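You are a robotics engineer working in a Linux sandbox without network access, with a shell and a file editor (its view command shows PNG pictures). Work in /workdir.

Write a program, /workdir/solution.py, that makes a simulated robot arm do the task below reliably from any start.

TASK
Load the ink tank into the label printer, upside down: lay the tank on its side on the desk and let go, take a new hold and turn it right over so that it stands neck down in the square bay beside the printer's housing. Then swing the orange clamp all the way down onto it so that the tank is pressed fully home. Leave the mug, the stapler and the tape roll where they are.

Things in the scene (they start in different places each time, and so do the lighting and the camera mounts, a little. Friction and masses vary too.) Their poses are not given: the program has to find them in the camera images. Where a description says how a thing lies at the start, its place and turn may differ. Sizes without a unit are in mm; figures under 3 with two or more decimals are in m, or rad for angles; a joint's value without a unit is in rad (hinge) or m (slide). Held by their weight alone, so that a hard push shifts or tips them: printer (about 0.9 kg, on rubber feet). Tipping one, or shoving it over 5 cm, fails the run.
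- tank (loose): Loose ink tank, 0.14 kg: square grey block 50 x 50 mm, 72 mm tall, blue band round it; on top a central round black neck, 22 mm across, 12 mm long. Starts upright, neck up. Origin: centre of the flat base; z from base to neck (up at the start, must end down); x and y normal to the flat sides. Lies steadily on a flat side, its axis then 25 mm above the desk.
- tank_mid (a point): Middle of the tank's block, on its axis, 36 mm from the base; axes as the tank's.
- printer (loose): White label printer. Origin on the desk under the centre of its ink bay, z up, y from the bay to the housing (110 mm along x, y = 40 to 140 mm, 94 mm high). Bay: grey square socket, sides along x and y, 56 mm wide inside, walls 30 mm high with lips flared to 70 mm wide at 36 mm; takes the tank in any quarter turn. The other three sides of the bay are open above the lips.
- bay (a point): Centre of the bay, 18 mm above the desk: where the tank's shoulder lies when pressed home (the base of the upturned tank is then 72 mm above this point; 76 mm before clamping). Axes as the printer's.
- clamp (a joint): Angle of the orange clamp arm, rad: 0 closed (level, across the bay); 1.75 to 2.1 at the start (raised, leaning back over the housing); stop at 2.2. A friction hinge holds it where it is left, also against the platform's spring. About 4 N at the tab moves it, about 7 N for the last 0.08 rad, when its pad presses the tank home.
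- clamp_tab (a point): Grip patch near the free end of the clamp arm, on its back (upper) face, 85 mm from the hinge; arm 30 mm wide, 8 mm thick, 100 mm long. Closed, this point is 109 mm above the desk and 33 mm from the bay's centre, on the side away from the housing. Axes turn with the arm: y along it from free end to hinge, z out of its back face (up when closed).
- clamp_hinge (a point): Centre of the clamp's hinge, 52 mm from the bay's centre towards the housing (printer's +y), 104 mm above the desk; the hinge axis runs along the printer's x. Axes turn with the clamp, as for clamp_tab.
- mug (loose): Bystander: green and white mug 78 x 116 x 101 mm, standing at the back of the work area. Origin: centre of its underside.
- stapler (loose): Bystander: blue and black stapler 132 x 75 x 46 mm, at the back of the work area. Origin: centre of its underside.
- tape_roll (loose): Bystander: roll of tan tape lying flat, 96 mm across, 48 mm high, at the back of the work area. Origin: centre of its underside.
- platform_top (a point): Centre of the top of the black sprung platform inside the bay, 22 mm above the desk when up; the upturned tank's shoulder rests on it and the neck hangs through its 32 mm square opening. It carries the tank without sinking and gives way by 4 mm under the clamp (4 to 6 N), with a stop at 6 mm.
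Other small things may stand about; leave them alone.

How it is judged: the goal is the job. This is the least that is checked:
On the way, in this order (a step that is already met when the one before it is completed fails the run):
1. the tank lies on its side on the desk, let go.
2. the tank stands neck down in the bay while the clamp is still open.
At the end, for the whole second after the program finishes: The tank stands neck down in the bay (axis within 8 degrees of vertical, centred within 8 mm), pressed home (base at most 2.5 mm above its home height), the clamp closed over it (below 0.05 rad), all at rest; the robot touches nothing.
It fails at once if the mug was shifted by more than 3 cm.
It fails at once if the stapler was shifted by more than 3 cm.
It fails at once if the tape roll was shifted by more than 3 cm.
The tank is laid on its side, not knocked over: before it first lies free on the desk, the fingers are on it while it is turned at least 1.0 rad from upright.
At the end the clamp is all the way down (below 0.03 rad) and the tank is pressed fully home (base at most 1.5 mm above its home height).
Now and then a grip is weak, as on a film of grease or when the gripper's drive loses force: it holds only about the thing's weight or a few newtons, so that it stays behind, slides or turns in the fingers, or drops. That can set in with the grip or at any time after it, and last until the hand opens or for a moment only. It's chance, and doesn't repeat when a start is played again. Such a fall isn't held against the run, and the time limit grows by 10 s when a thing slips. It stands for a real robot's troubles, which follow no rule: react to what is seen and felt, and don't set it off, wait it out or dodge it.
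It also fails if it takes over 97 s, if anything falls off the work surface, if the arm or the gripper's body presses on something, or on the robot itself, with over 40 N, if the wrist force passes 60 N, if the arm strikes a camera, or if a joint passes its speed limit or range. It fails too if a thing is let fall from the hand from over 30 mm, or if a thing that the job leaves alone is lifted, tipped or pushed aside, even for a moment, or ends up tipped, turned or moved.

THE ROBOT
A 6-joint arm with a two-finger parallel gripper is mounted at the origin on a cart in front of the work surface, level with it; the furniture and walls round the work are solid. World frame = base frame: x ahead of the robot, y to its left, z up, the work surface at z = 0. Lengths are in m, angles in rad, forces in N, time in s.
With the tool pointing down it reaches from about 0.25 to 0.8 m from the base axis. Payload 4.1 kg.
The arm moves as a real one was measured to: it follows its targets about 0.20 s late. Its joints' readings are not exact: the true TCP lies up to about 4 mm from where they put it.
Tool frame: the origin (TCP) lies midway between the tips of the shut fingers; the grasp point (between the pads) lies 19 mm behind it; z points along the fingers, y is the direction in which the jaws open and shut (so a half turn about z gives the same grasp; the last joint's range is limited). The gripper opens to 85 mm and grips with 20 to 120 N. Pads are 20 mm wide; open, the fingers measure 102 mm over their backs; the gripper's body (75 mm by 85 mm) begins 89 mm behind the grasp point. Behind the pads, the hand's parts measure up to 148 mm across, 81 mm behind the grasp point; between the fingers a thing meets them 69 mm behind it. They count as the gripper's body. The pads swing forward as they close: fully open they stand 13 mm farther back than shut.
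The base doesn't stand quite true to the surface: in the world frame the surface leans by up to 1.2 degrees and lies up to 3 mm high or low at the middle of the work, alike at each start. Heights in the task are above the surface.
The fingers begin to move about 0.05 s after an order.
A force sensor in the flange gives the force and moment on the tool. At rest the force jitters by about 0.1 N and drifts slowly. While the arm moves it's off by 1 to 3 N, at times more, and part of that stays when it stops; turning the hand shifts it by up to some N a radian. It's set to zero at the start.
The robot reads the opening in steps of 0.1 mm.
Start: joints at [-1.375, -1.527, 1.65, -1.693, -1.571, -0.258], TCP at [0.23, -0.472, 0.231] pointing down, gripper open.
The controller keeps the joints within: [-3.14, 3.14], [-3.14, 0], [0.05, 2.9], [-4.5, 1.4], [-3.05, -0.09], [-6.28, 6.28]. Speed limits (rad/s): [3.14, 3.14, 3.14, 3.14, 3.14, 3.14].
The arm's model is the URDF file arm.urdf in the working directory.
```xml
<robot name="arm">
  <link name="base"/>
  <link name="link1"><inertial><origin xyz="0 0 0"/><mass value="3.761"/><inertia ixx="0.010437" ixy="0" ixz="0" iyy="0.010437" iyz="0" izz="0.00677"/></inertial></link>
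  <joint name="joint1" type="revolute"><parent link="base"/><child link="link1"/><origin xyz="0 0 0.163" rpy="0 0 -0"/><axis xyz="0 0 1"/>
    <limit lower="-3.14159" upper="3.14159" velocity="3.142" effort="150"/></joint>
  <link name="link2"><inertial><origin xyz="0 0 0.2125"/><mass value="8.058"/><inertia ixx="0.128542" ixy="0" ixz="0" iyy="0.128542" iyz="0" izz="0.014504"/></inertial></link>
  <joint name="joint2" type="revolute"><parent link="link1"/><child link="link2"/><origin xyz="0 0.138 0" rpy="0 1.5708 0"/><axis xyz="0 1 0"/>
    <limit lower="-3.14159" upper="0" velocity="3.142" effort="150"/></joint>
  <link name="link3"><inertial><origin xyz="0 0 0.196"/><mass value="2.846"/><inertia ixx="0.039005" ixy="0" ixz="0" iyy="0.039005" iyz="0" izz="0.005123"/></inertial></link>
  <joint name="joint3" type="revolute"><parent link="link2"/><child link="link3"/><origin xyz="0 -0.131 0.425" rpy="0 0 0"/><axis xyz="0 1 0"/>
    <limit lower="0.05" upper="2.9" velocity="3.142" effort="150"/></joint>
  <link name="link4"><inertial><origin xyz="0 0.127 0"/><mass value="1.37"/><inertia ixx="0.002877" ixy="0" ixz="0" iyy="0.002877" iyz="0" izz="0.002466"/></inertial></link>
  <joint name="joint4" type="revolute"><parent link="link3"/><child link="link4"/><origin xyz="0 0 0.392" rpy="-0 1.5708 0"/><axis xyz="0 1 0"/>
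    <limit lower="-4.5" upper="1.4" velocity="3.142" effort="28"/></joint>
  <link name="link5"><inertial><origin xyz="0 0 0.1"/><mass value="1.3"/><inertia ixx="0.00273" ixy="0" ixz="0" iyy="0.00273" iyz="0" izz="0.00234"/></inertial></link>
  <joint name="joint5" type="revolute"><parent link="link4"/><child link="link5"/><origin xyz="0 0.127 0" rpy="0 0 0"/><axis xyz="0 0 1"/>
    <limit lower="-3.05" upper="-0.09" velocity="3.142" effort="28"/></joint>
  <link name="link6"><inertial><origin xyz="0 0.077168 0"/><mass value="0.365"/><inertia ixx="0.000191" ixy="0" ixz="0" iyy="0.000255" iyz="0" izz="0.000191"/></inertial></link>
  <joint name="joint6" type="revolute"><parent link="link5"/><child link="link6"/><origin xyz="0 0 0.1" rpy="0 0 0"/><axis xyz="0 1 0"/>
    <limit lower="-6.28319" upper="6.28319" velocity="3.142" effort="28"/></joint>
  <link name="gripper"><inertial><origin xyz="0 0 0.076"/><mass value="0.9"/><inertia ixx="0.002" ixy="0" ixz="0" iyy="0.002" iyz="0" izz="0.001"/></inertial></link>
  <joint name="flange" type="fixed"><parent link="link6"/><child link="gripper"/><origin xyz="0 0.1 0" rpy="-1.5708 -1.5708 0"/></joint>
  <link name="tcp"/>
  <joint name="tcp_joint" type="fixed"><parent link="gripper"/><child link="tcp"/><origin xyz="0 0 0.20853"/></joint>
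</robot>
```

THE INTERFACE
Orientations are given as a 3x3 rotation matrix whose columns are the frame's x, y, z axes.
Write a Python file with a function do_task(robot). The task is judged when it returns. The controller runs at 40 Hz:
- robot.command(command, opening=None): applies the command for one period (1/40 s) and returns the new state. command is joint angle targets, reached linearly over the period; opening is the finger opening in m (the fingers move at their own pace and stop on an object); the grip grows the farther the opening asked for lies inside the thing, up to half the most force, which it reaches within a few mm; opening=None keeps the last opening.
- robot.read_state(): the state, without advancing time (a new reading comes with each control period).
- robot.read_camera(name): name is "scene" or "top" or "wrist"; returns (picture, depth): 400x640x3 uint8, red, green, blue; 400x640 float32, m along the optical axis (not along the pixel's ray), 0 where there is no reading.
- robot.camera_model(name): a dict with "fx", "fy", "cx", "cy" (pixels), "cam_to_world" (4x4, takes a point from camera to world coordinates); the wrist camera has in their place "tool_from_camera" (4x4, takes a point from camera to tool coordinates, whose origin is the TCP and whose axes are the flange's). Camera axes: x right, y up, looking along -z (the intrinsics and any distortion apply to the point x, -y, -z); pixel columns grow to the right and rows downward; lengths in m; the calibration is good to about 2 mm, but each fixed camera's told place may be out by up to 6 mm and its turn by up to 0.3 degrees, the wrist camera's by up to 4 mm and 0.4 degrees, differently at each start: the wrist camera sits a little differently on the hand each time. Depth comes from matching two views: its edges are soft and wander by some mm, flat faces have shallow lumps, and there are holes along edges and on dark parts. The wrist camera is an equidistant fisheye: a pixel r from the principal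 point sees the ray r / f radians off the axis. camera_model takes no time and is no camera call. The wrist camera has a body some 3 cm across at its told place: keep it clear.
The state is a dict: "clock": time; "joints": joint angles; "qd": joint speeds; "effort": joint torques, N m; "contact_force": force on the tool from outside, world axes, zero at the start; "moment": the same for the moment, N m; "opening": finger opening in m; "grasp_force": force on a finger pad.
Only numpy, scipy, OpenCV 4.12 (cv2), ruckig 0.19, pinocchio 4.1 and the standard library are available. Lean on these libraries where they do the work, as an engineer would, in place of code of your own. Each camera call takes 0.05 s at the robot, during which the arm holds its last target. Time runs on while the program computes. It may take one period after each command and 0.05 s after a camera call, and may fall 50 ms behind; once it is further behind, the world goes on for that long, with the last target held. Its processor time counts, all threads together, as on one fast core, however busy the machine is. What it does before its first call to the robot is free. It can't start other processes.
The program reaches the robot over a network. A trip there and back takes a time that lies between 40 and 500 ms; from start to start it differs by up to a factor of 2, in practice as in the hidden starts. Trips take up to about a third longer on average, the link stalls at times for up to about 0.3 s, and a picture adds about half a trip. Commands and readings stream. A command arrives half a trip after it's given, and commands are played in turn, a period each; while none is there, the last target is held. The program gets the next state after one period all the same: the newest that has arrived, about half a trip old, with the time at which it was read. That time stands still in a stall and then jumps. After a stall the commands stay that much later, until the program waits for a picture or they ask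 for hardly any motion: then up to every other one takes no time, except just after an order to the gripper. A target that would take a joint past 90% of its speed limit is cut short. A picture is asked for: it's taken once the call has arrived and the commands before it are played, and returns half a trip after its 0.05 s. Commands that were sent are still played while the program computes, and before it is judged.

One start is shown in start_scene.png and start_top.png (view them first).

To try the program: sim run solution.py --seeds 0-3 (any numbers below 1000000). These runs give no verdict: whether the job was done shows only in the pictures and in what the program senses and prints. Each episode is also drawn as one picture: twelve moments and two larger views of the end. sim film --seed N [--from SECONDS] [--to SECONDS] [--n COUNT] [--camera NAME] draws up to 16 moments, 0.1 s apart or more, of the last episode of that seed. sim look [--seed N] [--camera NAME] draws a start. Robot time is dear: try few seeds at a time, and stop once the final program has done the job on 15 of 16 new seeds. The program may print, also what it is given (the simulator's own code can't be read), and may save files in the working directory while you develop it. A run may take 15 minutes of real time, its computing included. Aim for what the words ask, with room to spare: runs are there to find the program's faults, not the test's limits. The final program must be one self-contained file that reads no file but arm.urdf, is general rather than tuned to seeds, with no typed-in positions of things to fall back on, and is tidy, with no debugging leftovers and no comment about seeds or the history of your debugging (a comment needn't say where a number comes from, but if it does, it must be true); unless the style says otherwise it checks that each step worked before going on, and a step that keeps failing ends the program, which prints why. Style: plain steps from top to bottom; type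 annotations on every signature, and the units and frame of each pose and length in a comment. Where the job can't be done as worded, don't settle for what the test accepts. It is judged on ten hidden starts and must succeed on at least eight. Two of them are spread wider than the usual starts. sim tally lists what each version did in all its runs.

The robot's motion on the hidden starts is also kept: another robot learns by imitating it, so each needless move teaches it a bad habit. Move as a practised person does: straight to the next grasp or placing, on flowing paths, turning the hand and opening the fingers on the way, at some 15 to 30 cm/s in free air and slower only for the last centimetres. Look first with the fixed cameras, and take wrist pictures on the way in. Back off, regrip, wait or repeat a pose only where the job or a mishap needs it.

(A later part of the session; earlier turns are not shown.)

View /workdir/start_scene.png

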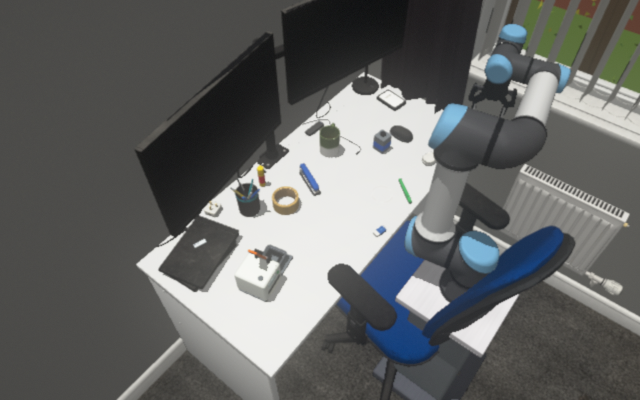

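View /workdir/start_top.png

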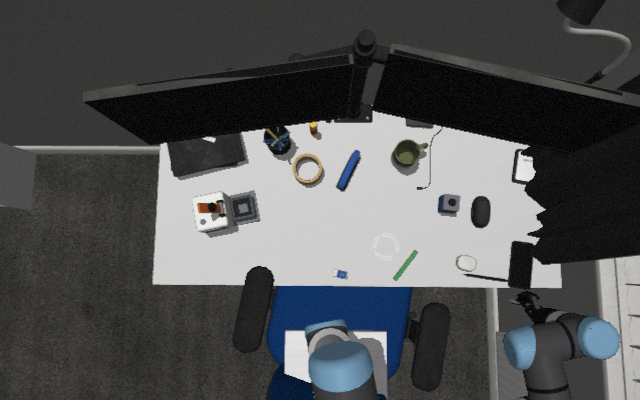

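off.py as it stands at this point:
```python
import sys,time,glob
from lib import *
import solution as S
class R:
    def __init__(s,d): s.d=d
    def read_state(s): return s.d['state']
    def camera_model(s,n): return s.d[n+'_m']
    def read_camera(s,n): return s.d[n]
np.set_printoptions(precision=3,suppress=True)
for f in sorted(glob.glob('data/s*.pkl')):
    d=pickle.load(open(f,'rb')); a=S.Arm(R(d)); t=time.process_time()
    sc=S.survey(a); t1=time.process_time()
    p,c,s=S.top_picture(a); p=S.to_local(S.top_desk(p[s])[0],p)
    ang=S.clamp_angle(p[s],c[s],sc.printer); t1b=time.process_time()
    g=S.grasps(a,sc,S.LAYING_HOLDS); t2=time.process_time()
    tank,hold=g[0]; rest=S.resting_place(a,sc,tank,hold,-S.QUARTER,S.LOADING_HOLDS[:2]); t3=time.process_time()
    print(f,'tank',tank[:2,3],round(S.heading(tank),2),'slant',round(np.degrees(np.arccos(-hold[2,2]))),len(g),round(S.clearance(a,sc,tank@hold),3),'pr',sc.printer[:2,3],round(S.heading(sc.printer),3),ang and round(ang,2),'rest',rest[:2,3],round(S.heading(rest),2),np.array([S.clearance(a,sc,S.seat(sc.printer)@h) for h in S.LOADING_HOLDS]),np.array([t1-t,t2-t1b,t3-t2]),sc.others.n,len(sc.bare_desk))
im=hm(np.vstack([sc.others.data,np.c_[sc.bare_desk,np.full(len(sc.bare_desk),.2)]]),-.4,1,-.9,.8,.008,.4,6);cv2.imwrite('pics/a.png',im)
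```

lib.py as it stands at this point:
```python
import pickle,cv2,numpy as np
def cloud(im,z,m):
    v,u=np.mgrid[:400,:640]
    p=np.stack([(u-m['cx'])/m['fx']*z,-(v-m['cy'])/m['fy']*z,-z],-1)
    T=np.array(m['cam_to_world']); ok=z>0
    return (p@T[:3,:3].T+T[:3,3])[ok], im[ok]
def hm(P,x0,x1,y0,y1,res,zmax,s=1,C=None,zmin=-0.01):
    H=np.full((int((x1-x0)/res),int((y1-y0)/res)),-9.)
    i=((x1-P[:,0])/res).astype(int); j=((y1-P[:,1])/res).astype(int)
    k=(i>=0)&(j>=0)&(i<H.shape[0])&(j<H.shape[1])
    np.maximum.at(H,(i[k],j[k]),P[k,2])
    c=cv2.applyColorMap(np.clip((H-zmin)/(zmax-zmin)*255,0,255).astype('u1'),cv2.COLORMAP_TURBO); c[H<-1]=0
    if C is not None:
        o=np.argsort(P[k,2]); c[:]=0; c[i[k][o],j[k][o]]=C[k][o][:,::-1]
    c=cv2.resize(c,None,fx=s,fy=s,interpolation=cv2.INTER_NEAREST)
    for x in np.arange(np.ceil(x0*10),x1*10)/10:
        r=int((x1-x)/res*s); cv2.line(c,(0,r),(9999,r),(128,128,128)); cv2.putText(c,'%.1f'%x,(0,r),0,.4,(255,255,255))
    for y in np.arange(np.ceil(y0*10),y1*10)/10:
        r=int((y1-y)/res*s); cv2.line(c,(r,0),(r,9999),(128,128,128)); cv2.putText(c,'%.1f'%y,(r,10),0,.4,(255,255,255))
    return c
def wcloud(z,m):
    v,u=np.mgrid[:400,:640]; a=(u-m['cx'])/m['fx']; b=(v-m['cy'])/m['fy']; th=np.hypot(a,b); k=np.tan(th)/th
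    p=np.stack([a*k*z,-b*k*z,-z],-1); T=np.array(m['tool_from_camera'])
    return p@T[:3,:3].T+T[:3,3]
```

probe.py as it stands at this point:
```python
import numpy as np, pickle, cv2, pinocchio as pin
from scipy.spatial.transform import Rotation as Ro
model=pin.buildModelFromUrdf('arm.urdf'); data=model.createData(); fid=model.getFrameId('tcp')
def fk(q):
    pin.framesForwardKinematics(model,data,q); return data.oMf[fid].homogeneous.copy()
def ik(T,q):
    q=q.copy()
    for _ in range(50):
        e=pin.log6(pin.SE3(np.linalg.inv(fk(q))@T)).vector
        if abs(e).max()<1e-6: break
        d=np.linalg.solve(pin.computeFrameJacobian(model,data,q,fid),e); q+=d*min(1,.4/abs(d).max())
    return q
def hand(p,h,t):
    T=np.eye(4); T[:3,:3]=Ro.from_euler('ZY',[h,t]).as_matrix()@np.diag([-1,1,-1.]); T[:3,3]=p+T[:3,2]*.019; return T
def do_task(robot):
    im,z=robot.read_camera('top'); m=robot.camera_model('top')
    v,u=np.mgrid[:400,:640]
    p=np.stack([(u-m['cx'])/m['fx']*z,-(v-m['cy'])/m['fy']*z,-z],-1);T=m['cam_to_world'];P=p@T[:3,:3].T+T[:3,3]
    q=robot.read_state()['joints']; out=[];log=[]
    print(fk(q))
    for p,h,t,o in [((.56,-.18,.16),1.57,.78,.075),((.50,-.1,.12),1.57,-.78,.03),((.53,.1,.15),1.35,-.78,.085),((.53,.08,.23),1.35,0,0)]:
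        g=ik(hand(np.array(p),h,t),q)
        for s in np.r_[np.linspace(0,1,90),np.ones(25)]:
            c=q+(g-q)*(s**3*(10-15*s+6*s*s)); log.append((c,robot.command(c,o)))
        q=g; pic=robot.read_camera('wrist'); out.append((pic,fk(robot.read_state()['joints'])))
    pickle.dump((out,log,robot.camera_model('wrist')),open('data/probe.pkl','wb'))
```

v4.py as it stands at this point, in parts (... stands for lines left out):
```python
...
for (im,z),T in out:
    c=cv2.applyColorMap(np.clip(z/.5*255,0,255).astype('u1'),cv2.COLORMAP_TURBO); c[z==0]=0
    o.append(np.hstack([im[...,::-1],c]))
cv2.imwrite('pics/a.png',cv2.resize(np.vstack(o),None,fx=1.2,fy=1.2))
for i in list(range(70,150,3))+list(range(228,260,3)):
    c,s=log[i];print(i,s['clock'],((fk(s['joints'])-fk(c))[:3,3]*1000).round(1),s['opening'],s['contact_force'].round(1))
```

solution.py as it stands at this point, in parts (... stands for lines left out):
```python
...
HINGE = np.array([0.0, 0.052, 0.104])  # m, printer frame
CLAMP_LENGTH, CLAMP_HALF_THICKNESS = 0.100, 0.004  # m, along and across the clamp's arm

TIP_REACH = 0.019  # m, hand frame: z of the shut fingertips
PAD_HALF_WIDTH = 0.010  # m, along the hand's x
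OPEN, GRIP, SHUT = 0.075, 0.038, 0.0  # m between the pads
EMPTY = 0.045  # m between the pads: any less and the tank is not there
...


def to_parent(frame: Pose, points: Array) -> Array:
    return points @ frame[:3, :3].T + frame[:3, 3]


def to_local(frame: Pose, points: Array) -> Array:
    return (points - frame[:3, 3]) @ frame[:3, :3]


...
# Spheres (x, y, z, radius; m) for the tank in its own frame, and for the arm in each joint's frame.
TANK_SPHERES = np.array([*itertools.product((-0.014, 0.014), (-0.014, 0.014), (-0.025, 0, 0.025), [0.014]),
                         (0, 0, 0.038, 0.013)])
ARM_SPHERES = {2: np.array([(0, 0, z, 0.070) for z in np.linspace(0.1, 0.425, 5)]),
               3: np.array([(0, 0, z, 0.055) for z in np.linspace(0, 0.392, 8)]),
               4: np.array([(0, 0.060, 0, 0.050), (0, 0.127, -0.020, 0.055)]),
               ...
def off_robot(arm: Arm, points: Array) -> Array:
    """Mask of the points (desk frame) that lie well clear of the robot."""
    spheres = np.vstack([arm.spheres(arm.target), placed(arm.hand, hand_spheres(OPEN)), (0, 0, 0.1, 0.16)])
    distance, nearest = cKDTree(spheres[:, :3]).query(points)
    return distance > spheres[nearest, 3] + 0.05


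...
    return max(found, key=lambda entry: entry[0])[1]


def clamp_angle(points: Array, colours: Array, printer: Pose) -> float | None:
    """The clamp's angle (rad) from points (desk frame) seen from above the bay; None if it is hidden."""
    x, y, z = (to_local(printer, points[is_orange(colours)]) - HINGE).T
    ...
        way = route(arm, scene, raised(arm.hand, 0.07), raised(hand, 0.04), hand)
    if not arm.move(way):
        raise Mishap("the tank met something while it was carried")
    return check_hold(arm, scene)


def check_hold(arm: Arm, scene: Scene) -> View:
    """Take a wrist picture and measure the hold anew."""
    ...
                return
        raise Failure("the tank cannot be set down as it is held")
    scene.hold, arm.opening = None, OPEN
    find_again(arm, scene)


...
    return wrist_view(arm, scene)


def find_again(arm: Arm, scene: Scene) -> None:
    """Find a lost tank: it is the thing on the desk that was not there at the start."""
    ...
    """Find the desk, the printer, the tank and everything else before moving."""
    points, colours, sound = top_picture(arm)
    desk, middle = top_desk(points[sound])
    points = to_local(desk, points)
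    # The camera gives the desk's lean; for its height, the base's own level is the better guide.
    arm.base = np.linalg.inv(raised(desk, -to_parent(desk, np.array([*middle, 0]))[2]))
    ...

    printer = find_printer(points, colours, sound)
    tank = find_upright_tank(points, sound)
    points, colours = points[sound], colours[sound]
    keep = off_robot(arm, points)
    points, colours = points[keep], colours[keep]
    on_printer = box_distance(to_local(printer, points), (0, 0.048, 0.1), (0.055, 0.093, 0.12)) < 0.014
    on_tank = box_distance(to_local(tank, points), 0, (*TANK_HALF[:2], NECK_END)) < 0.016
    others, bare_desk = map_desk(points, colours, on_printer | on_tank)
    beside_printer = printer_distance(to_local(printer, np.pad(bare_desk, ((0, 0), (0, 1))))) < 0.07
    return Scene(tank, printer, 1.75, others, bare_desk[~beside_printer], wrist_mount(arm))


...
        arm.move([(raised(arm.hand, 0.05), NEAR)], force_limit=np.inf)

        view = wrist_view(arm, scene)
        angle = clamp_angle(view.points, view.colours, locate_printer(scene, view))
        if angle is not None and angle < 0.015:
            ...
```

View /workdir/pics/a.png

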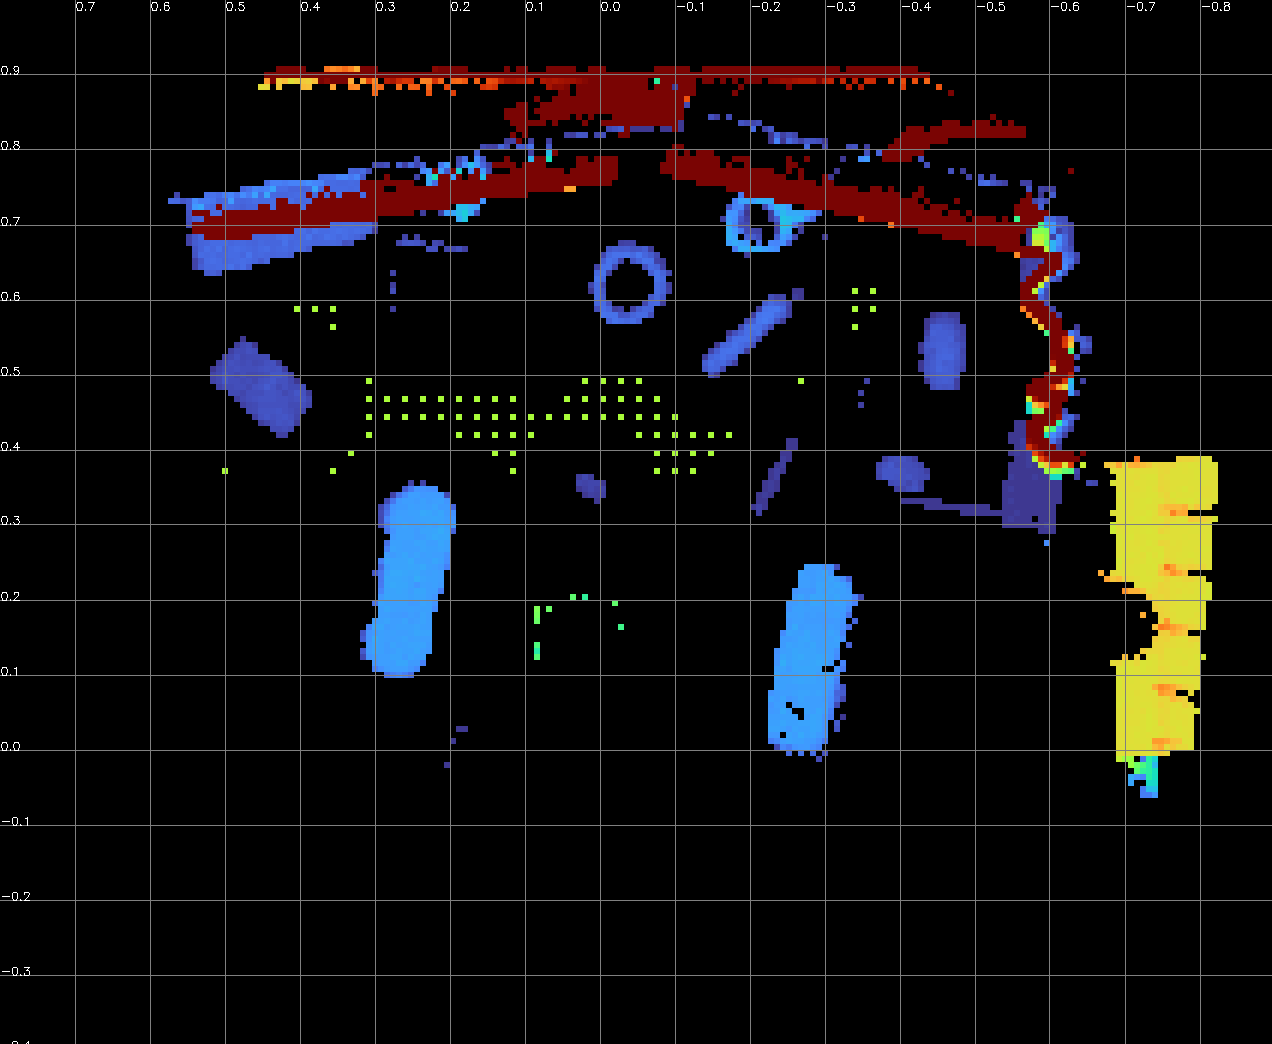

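```bash
cd /workdir; cat > ed.py <<'E'
def sub(*pairs):
    s=open('solution.py').read()
    for a,b in zip(pairs[::2],pairs[1::2]):
        assert s.count(a)==1,(s.count(a),a)
        s=s.replace(a,b)
    open('solution.py','w').write(s)
def func(name,new):
    import re
    s=open('solution.py').read()
    m=re.search(r'^def %s\(.*?(?=\n\n\n|\Z)'%name,s,re.S|re.M)
    open('solution.py','w').write(s[:m.start()]+new.strip('\n')+s[m.end():])
E
python3 - <<'E'
from ed import *
sub("np.linspace(0.1, 0.425, 5)","np.linspace(0, 0.425, 7)",
'''    distance, nearest = cKDTree(spheres[:, :3]).query(points)
    return distance > spheres[nearest, 3] + 0.05''','''    clear = cKDTree(spheres[:, :3]).query(points, distance_upper_bound=0.21)[0] > 0.21
    clear[~clear] = (cdist(points[~clear], spheres[:, :3]) > spheres[:, 3] + 0.05).all(axis=1)
    return clear''',
'''    points, colours = points[sound], colours[sound]
    keep = off_robot(arm, points)
    points, colours = points[keep], colours[keep]
    on_printer = box_distance(to_local(printer, points), (0, 0.048, 0.1), (0.055, 0.093, 0.12)) < 0.014
    on_tank = box_distance(to_local(tank, points), 0, (*TANK_HALF[:2], NECK_END)) < 0.016
    others, bare_desk = map_desk(points, colours, on_printer | on_tank)
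''','''    clamp = clamp_angle(points[sound], colours[sound], printer) or CLAMP_RAISED[1]

    # Depth smears past a thing's outline, so the masks are grown by a few pixels.
    known, robot = np.zeros_like(sound), np.zeros_like(sound)
    seen = points[sound]
    on_printer = box_distance(to_local(printer, seen), (0, 0.048, 0.1), (0.055, 0.093, 0.12)) < 0.012
    on_tank = box_distance(to_local(tank, seen), 0, (*TANK_HALF[:2], NECK_END)) < 0.012
    known[sound], robot[sound] = (on_printer | on_tank) & (seen[:, 2] > 0.005), ~off_robot(arm, seen)
    sound &= ~ndimage.binary_dilation(robot, iterations=3)
    others, bare_desk = map_desk(points[sound], colours[sound], ndimage.binary_dilation(known, iterations=3)[sound])
''',"Scene(tank, printer, 1.75, others","Scene(tank, printer, np.clip(clamp, *CLAMP_RAISED), others",
"\nTIP_REACH =","CLAMP_RAISED = (1.75, 2.1)  # rad, the range in which the clamp starts\n\nTIP_REACH =",
"        points = to_local(desk, points)" if 0 else "    return points @ frame[:3, :3].T + frame[:3, 3]","    \"\"\"Points (m) given in `frame`, taken to the frame that it is given in.\"\"\"\n    return points @ frame[:3, :3].T + frame[:3, 3]",
"    return (points - frame[:3, 3]) @ frame[:3, :3]","    \"\"\"Points (m) taken into `frame` from the frame that it is given in.\"\"\"\n    return (points - frame[:3, 3]) @ frame[:3, :3]")
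E
export OMP_NUM_THREADS=1 OPENBLAS_NUM_THREADS=1; python3 off.py
cat > hooks.txt <<'E'


# ---- dev hooks
import pickle, time, traceback
np.set_printoptions(precision=1,suppress=True,linewidth=200)
_real=do_task
def do_task(robot):
    rec={'log':[],'pics':[],'ev':[],'m':{n:robot.camera_model(n) for n in('top','wrist','scene')},'state':robot.read_state()}
    key='%.6f'%rec['m']['top']['cam_to_world'][0][3]
    st={'s':rec['state'],'n':0,'t0':None,'last':None}
    class P:
        def read_state(s): return robot.read_state()
        def camera_model(s,n): return robot.camera_model(n)
        def read_camera(s,n):
            r=robot.read_camera(n); st['s']=robot.read_state(); rec['pics'].append((n,r,st['s'])); return r
        def command(s,c,o=None):
            if o==GRIP and st['last']!=GRIP: st['n']+=1; st['t0']=st['s']['clock']
            st['last']=o
            if INJ and o==GRIP and st['n']==INJ[0] and INJ[1]<st['s']['clock']-st['t0']<INJ[1]+INJ[2]: o=INJ[3]
            r=robot.command(c,o); st['s']=r; rec['log'].append((c.copy(),o,r)); return r
    def fm(r):
        if isinstance(r,np.ndarray) and r.shape==(4,4): return f'{r[:3,3]*1000} z{r[:3,2]*57.3} y{r[:3,1]*57.3}'
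        return r if isinstance(r,(bool,float,np.bool_)) else ''
    def wrap(n,extra=None):
        f=globals()[n]
        def g(*a,**k):
            t=st['s']['clock'];i=len(rec['log']);c=time.process_time();f0=st['s']['contact_force']
            rec['ev'].append((n,i,t)); r=f(*a,**k)
            F=[l[2]['contact_force']-f0 for l in rec['log'][i:]]
            if VERB or n in('lower','clamp_angle','find_again'): print(f"{t:.1f}-{st['s']['clock']:.1f} {n}",fm(r),extra(*a) if extra else '',f'dF{max(F,key=np.linalg.norm)}' if F else f'cpu{time.process_time()-c:.2f}')
            return r
        globals()[n]=g
    for n in 'survey take lower locate_tank locate_printer clamp_angle route close_clamp find_again'.split(): wrap(n)
    wrap('check_hold',lambda a,s:fm(relative(s.tank,a.hand)))
    wrap('let_go',lambda a,s:fm(relative(seat(s.printer),s.tank)))
    try: _real(P())
    except Exception: traceback.print_exc(); print(traceback.format_exc())
    print('key',key)
    pickle.dump(rec,open(f'data/r{key}.pkl','wb'))
E
cat > dev.sh <<'E'
# usage: dev.sh seeds verbose inject
cat solution.py hooks.txt > dev.py; echo "VERB=${2:-1}; INJ=${3:-None}" >> dev.py; sim run dev.py --seeds $1
E
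sh dev.sh 3
```

```text
data/s0.pkl tank [ 0.561 -0.242] 3.07 slant 45 11 0.018 pr [0.532 0.102] -0.259 2.04 rest [ 0.503 -0.064] 2.1 [0.018 0.018 0.018 0.018] [0.214 0.028 0.001] 39549 113
data/s1.pkl tank [ 0.536 -0.056] 1.87 slant 45 12 0.018 pr [0.504 0.206] 0.255 1.84 rest [0.524 0.04 ] 1.83 [0.018 0.018 0.018 0.018] [0.189 0.03  0.007] 41093 112
data/s2.pkl tank [ 0.525 -0.249] 1.4 slant 37 10 0.018 pr [0.573 0.133] -0.192 1.97 rest [ 0.524 -0.063] 1.77 [0.018 0.018 0.018 0.018] [0.182 0.03  0.043] 40073 116
data/s3.pkl tank [ 0.545 -0.265] 1.95 slant 45 9 0.018 pr [0.521 0.067] 0.083 1.82 rest [ 0.532 -0.104] 1.65 [0.018 0.018 0.018 0.018] [0.174 0.033 0.002] 38329 107
data/s4.pkl tank [ 0.6   -0.171] 2.02 slant 45 8 0.018 pr [0.522 0.099] -0.23 1.98 rest [ 0.549 -0.053] 1.73 [0.018 0.018 0.018 0.018] [0.201 0.029 0.004] 40375 113
data/s5.pkl tank [ 0.468 -0.151] 2.69 slant 45 9 0.018 pr [0.441 0.241] -0.107 1.79 rest [0.464 0.045] 2.25 [0.018 0.018 0.018 0.018] [0.2   0.031 0.001] 40737 157
data/s6.pkl tank [ 0.421 -0.187] 1.87 slant 45 15 0.018 pr [0.592 0.125] -0.063 2.12 rest [ 0.504 -0.026] 1.9 [0.018 0.018 0.018 0.018] [0.18  0.031 0.007] 40615 141
data/s7.pkl tank [ 0.48  -0.312] 1.42 slant 45 9 0.018 pr [0.59  0.118] -0.114 1.87 rest [ 0.492 -0.055] 1.85 [0.018 0.018 0.018 0.018] [0.19  0.031 0.02 ] 38800 84
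seed 3: ran (23.6 s, 0.6 s of it while the program computed)
  peaks (forces smoothed over 0.04 s; joint_speed as a share of its limit): {'wrist_N': 27.13, 'joint_speed': 0.5}
  printed:
    0.1-0.1 clamp_angle 1.798052403366185  cpu0.00
    0.0-0.5 survey   cpu0.26
    0.5-0.5 route   cpu0.01
    3.0-3.0 locate_tank [ 545.9 -258.1   36.3] z[ 0.7 -0.7 57.3] y[-54.  -19.2   0.4]  cpu0.02
    0.5-4.5 take   dF[-0.6  3.6 12.2]
    4.5-4.5 route   cpu0.01
    6.8-6.8 locate_tank [ 533.5 -103.1   54.9] z[  4.3 -57.1   0.5] y[-57.1  -4.3  -0.2]  cpu0.02
    6.6-6.8 check_hold  [4.  0.5 2.9] z[-40.1   0.  -40.9] y[ 0.2 57.3 -0.2] cpu0.03
    6.8-7.9 lower True  dF[-0.7 -0.6 -0.5]
    8.3-8.3 locate_tank [ 532.9 -104.    26.9] z[  4.2 -57.1  -0.5] y[-57.1  -4.2  -0.6]  cpu0.02
    7.9-8.3 let_go  [172.9   0.5  31.1] z[57.3 -0.1  0. ] y[ 0.1 57.3 -0.2] dF[-0.4 -0.2  3.6]
    10.0-10.0 locate_tank [ 533.5 -104.9   26.4] z[  4.5 -57.1  -0.3] y[-57.1  -4.5   0.7]  cpu0.02
    8.3-10.9 take   dF[-0.1  1.8  4.4]
    10.9-10.9 route   cpu0.02
    13.1-13.1 locate_tank [523.3  68.7 102.8] z[ -2.8  -0.4 -57.2] y[-57.1  -4.4   2.9]  cpu0.02
    12.9-13.1 check_hold  [  4.1   3.  -10.1] z[-45.9  -1.9  34.3] y[-0.2 57.2  2.9] cpu0.04
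    13.1-13.1 locate_printer [520.5  77.    2.2] z[-0.9 -0.6 57.3] y[-2.9 57.2  0.5]  cpu0.05
    13.1-14.5 lower True  dF[-0.3 -0.2  4.5]
    14.8-14.8 locate_tank [520.7  75.2  61.1] z[ -7.1   0.5 -56.9] y[-56.9   0.4   7.2]  cpu0.03
    14.5-14.8 let_go  [ 1.2 -1.1 -0.9] z[-0.9  7.1 56.9] y[-3.3 56.8 -7.2] dF[ 0.6  0.6 -2.4]
    Mishap at 14.8 s: the tank does not stand on the bay's platform.
    14.8-14.8 route   cpu0.01
    16.6-16.6 locate_tank [520.9  75.7  60.2] z[  0.4   0.1 -57.3] y[-0.  57.3  0.1]  cpu0.16
    16.6-16.6 locate_printer [519.8  76.3   1.8] z[-0.1 -0.3 57.3] y[-3.2 57.2  0.3]  cpu0.03
    14.8-16.6 find_again   dF[ 1.7 -1.1 -1.7]
    22.2-22.2 locate_printer [518.4  76.8   1.9] z[-0.  -0.4 57.3] y[-3.3 57.2  0.4]  cpu0.02
    22.2-22.2 clamp_angle 0.007513849287314064  cpu0.00
    16.6-22.2 close_clamp   dF[-10.4   4.4  26.9]
    The tank is loaded and clamped.
    key 0.382279
seed 3 drawn, picture: /workdir/pics/film_10_3.png
1 run
```

View /workdir/pics/film_10_3.png

```bash
cd /workdir; cat > pv.py <<'E'
import sys
from lib import *
r=pickle.load(open(f'data/r{sys.argv[1]}.pkl','rb'))
o=[p[1][0][...,::-1].copy() for p in r['pics'][2:]]
for a,p in zip(o,r['pics'][2:]): cv2.putText(a,'%.1f'%p[2]['clock'],(5,25),0,.8,(0,0,255),2)
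o=o[:15]
while len(o)%3: o.append(o[0]*0)
cv2.imwrite('pics/a.png',np.vstack([np.hstack(o[i:i+3]) for i in range(0,len(o),3)]))
E
cat > lg.py <<'E'
import sys
from lib import *
from probe import fk
np.set_printoptions(precision=1,suppress=True,linewidth=200)
r=pickle.load(open(f'data/r{sys.argv[1]}.pkl','rb')); a,b,st=map(float,sys.argv[2:5])
for c,o,s in [l for l in r['log'] if a<=l[2]['clock']<=b][::int(st)]:
    print('%.2f'%s['clock'],fk(c)[:3,3]*1000,fk(s['joints'])[:3,3]*1000,s['contact_force'],o,'%.1f %.0f'%(s['opening']*1000,s['grasp_force']))
E
python3 pv.py 0.382279; python3 lg.py 0.382279 4.1 4.9 3;echo; python3 lg.py 0.382279 7.6 8.6 3; echo; python3 lg.py 0.382279 10 11.3 3;echo; python3 lg.py 0.382279 17.5 20.2 6;python3 lg.py 0.382279 20.2 21.6 2
```

View /workdir/pics/a.png

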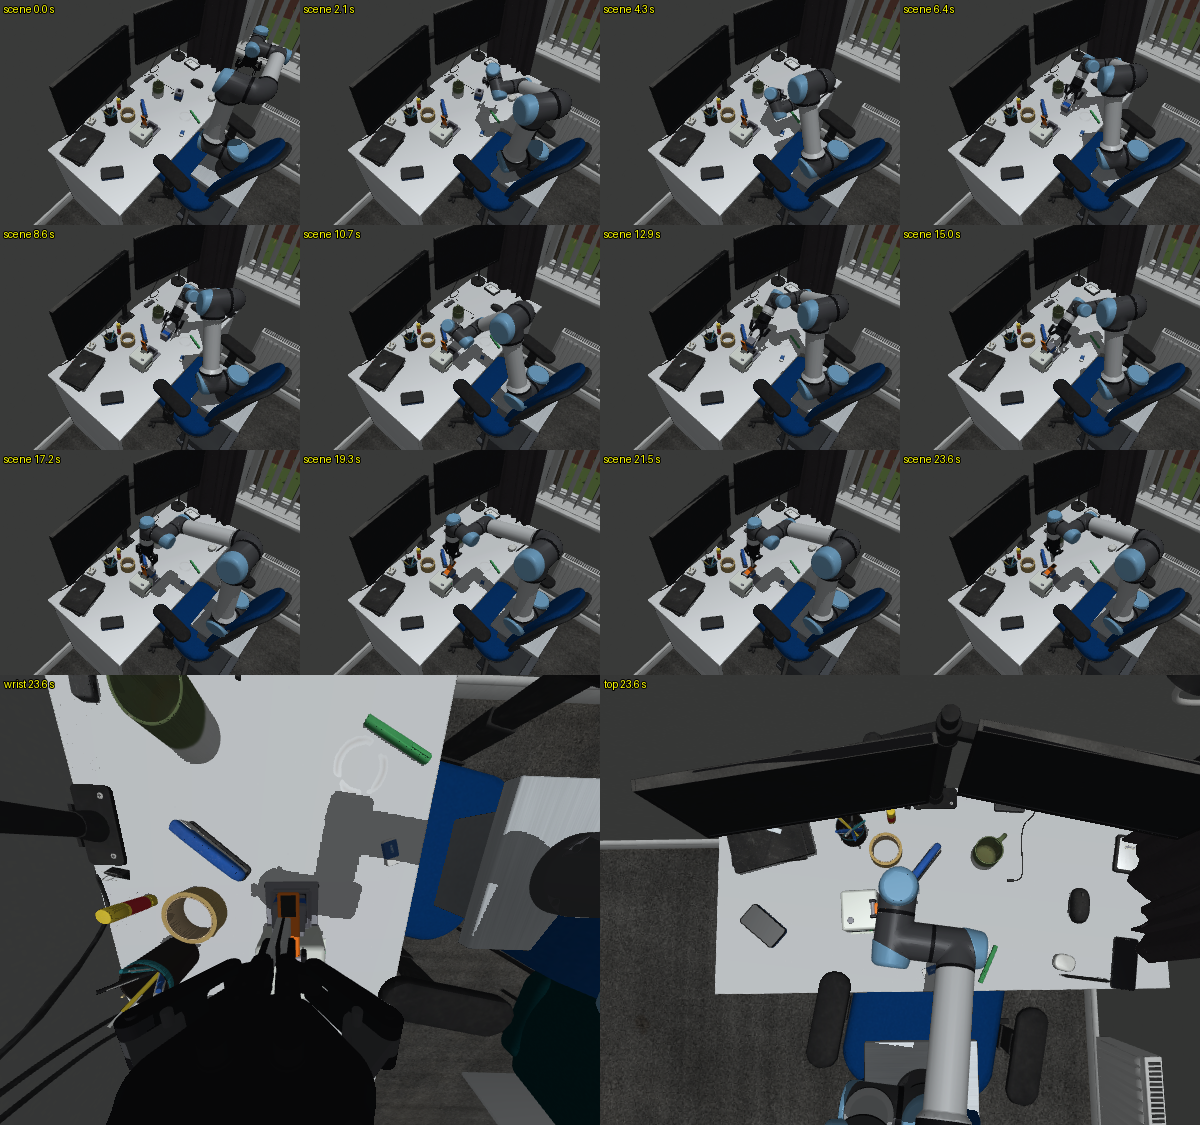

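```text
4.12 [ 548.9 -266.2   31.3] [ 548.  -263.6   34.2] [ 0.2 -0.7 -0.6] 0.075 75.0 0
4.19 [ 548.9 -266.2   31.3] [ 548.4 -264.9   32.7] [ 0.2  0.1 -0.9] 0.038 75.0 0
4.28 [ 548.9 -266.2   31.3] [ 548.7 -265.6   31.9] [ 0.4 -0.3 -0.6] 0.038 74.4 0
4.34 [ 548.9 -266.2   31.3] [ 548.8 -265.9   31.6] [-0.3 -0.4 -0.7] 0.038 65.3 0
4.42 [ 548.9 -266.2   31.3] [ 548.8 -266.    31.5] [-0.4 -0.4 -0.6] 0.038 54.2 0
4.49 [ 548.9 -266.2   31.3] [ 549.  -266.3   31.8] [-1.4  0.7  3.6] 0.038 48.4 63
4.57 [ 548.9 -266.1   32.7] [ 549.  -266.3   31.8] [-1.6  1.1  4.2] 0.038 48.4 63
4.64 [ 548.8 -265.8   38.5] [ 549.  -266.3   31.8] [-1.9  0.8  4. ] 0.038 48.4 63
4.72 [ 548.6 -264.    49.5] [ 548.9 -266.2   31.9] [-0.4 -0.4 -1.3] 0.038 48.4 63
4.80 [ 548.1 -260.1   61.2] [ 548.7 -265.9   33.5] [-0.1 -0.2 -4. ] 0.038 48.4 63
4.88 [ 547.4 -254.4   70.4] [ 548.6 -265.2   38.4] [ 0.1  0.2 -4.6] 0.038 48.4 63

7.62 [532.  -92.5  20. ] [531.9 -92.4  23.8] [ 0.6 -1.  -1.4] 0.038 48.4 63
7.70 [532.  -92.5  19.9] [531.9 -92.4  22.6] [ 0.3 -1.1 -1. ] 0.038 48.4 63
7.78 [532.  -92.5  19.9] [531.9 -92.4  21.6] [ 0.2 -1.3 -1.6] 0.038 48.4 63
7.85 [532.  -92.5  19.9] [531.9 -92.4  20.8] [ 0.4 -1.1 -1.2] 0.038 48.4 63
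7.92 [532.  -92.5  19.9] [531.9 -92.4  20.4] [ 0.2 -1.2 -1.2] 0.038 48.4 63
7.99 [532.  -92.5  19.9] [531.9 -92.5  20.1] [ 0.2 -1.3  0.9] 0.075 48.4 63
8.07 [532.  -92.5  19.9] [532.  -92.5  20.1] [ 0.2 -0.7  0.4] 0.075 50.8 0
8.29 [532.  -92.5  19.9] [532.  -92.5  19.9] [ 0.3 -1.   0.3] 0.075 75.0 0
8.37 [532.  -92.5  20. ] [532.  -92.5  19.9] [ 0.1 -1.2  0.3] 0.075 75.0 0
8.45 [532.  -92.7  20.6] [532.  -92.5  19.9] [ 0.2 -1.   0.2] 0.075 75.0 0
8.52 [532.  -93.3  21.8] [532.  -92.5  19.9] [ 0.5 -1.1  0.1] 0.075 75.0 0
8.60 [532.1 -94.1  23.4] [531.9 -92.6  20. ] [ 0.5 -1.1 -0.2] 0.075 75.0 0

10.04 [532.5 -98.9  25.5] [532.4 -98.9  25.2] [ 0.2 -0.5 -0.9] 0.075 75.0 0
10.12 [532.5 -99.3  25.1] [532.4 -98.9  25.3] [ 0.1 -1.1 -1.1] 0.075 75.0 0
10.19 [ 532.8 -100.8   23.3] [532.4 -98.9  25.4] [ 0.3 -1.2 -0.7] 0.075 75.0 0
10.28 [ 533.1 -103.    20.6] [532.5 -99.1  25.3] [ 0.5 -1.4 -0.8] 0.075 75.0 0
10.35 [ 533.4 -105.    18.3] [532.6 -99.7  24.6] [-0.1 -1.1 -0.7] 0.075 75.0 0
10.42 [ 533.5 -105.9   17.3] [ 532.8 -100.8   23.3] [-0.5 -0.9 -0.7] 0.075 75.0 0
10.50 [ 533.5 -105.9   17.2] [ 533.  -102.5   21.2] [-0.2 -0.7  0.2] 0.075 75.0 0
10.57 [ 533.5 -105.9   17.2] [ 533.2 -103.8   19.7] [ 0.2 -0.4 -0.8] 0.038 75.0 0
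10.65 [ 533.5 -105.9   17.2] [ 533.3 -104.9   18.4] [-0.1 -0.6 -1.3] 0.038 75.0 0
10.72 [ 533.5 -105.9   17.2] [ 533.4 -105.4   17.8] [ 0.7 -0.9 -1.4] 0.038 67.8 0
10.80 [ 533.5 -105.9   17.2] [ 533.4 -105.7   17.5] [ 0.3 -0.6 -0.6] 0.038 56.5 0
10.88 [ 533.5 -105.9   17.2] [ 533.7 -106.    17.8] [0.3 0.7 4.7] 0.038 48.1 63
10.95 [ 533.5 -105.9   17.8] [ 533.7 -106.    17.8] [-1.   1.5  5.8] 0.038 48.1 63
11.02 [ 533.5 -105.7   21.9] [ 533.8 -106.    17.8] [-0.8  1.3  6.2] 0.038 48.1 63
11.08 [ 533.4 -104.6   31.2] [ 533.7 -106.    17.8] [ 1.2 -0.4  2.3] 0.038 48.1 63
11.17 [ 533.1 -100.8   45.4] [ 533.4 -105.8   18.4] [ 0.2 -0.6 -3.3] 0.038 48.1 62
11.24 [532.4 -91.7  62.3] [ 533.3 -105.5   21.3] [-0.2 -0.5 -2.6] 0.038 48.1 62

17.52 [514.1 174.1 223.2] [517.2 136.3 215.1] [-0.1 -1.5 -0.4] 0.0 60.4 0
17.68 [513.6 183.2 207.9] [515.6 158.2 223.4] [ 0.5 -1.4  0.7] 0.0 37.9 0
17.82 [513.6 182.8 190. ] [514.4 174.1 217.4] [ 0.5 -0.   0.3] 0.0 16.6 0
17.97 [514.2 171.4 182.9] [513.9 181.1 203.1] [ 0.4 -0.9  0.4] 0.0 0.0 0
18.12 [515.2 153.9 187. ] [513.8 178.1 188.3] [ 0.1 -0.4 -0.9] 0.0 0.0 0
18.27 [516.2 136.  187.9] [514.6 165.4 186.1] [0.1 4.8 0.5] 0.0 0.0 2
18.42 [517.2 118.3 185.1] [515.7 150.2 187.5] [-1.2  3.6  3. ] 0.0 -0.0 2
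18.57 [518.2 101.5 178.7] [516.8 131.7 187. ] [-1.   3.5  3.8] 0.0 -0.0 2
18.73 [519.   86.4 169. ] [517.8 114.3 183.2] [-1.   2.5  3.8] 0.0 -0.0 2
18.88 [519.8  73.9 156.5] [518.7  98.1 175.9] [-1.8  1.8  4.4] 0.0 0.0 2
19.02 [520.2  65.6 144.4] [519.5  83.7 165.5] [-1.4 -0.3  4.3] 0.0 -0.0 2
19.18 [520.5  60.9 134.8] [520.   72.5 153.4] [-1.9 -0.4  3.9] 0.0 -0.0 2
19.32 [520.7  58.4 127.8] [520.3  65.5 142.9] [-1.4 -0.   3. ] 0.0 -0.0 2
19.48 [520.7  56.9 122.5] [520.5  61.  133.5] [-1.5  0.8  2.6] 0.0 -0.0 2
19.62 [520.8  56.1 118.9] [520.6  58.7 127.2] [-1.8  1.4  2.8] 0.0 -0.0 2
19.77 [520.8  55.6 116.1] [520.7  57.2 122. ] [-1.4  0.9  3.1] 0.0 -0.0 2
19.93 [520.8  55.3 114. ] [520.7  56.4 118.5] [-1.9  1.9  3.4] 0.0 -0.0 2
20.07 [520.9  55.1 112.1] [520.7  55.9 115.9] [-2.2  2.   3.3] 0.0 -0.0 2
20.20 [520.9  54.9 110.9] [520.8  55.6 114. ] [-2.5  1.8  4.3] 0.0 -0.0 2
20.25 [520.9  54.9 110.4] [520.8  55.5 113.4] [-2.6  1.6  4.2] 0.0 -0.0 2
20.30 [520.9  54.8 110. ] [520.8  55.4 112.8] [-2.9  2.3  4.3] 0.0 -0.0 2
20.35 [520.9  54.8 109.5] [520.8  55.4 112.2] [-3.4  2.3  4.3] 0.0 -0.0 2
20.39 [520.9  54.7 109. ] [520.8  55.3 111.8] [-2.9  1.8  4.4] 0.0 -0.0 2
20.45 [520.9  54.7 108.5] [520.8  55.3 111.2] [-3.   1.8  4.4] 0.0 0.0 2
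20.50 [520.9  54.6 108.2] [520.8  55.2 110.7] [-2.8  2.2  4.6] 0.0 0.0 2
20.54 [520.9  54.6 107.9] [520.8  55.2 110.3] [-2.4  2.1  4.9] 0.0 0.0 2
20.59 [520.9  54.6 107.6] [520.8  55.1 109.9] [-2.4  2.2  4.8] 0.0 0.0 3
20.64 [520.9  54.6 107.3] [520.8  55.1 109.4] [-2.9  2.3  5.1] 0.0 0.0 3
20.69 [520.9  54.5 107. ] [520.8  55.  109. ] [-2.9  2.1  5.1] 0.0 0.0 3
20.75 [520.9  54.5 106.7] [520.8  55.  108.6] [-3.3  2.2  5.5] 0.0 0.0 3
20.79 [520.9  54.5 106.4] [520.8  55.  108.3] [-3.   2.1  5.2] 0.0 0.0 3
20.84 [520.9  54.5 106.1] [520.9  54.9 108. ] [-3.   2.2  5.9] 0.0 0.0 3
20.89 [520.9  54.4 105.8] [520.9  54.9 107.7] [-3.2  2.3  7.2] 0.0 0.0 4
20.95 [520.9  54.4 105.5] [521.   54.9 107.5] [-5.2  2.9 13.6] 0.0 0.0 7
20.99 [520.9  54.4 105.2] [521.1  54.9 107.5] [-6.8  3.1 16.7] 0.0 0.0 8
21.05 [521.1  54.9 107.5] [521.2  54.8 107.4] [-8.2  3.1 20.9] 0.0 0.0 11
21.10 [521.1  54.9 107.6] [521.2  54.8 107.3] [-9.9  3.5 24.9] 0.0 0.0 12
21.14 [521.1  54.9 108.1] [521.3  54.8 107.3] [-10.3   3.7  25.9] 0.0 0.0 13
21.20 [521.   54.9 109.5] [521.2  54.9 107.4] [-8.2  3.1 18.4] 0.0 0.0 9
21.24 [521.   55.  111.9] [521.1  55.  107.5] [-7.3  2.7 14.1] 0.0 0.0 7
21.30 [521.   55.  115.4] [521.   55.  107.7] [-4.4  1.7  6.4] 0.0 0.0 3
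21.35 [521.   55.2 120. ] [521.   54.9 108. ] [ 0.3 -0.8 -0.7] 0.0 0.0 0
21.39 [521.   55.3 125.4] [521.   54.9 108.8] [ 0.5 -0.8 -0.5] 0.0 0.0 0
21.45 [521.   55.4 131.3] [520.9  54.9 110.7] [ 0.2 -0.4 -0.8] 0.0 0.0 0
21.49 [521.   55.5 137.3] [520.9  55.  112.8] [ 0.8 -0.1 -0.9] 0.0 0.0 0
21.54 [521.   55.7 143. ] [521.   55.1 116.1] [-0.4 -0.5 -1.6] 0.0 0.0 0
21.60 [521.   55.8 147.9] [521.   55.2 121. ] [-0.2 -0.4 -0.7] 0.0 0.0 0
```

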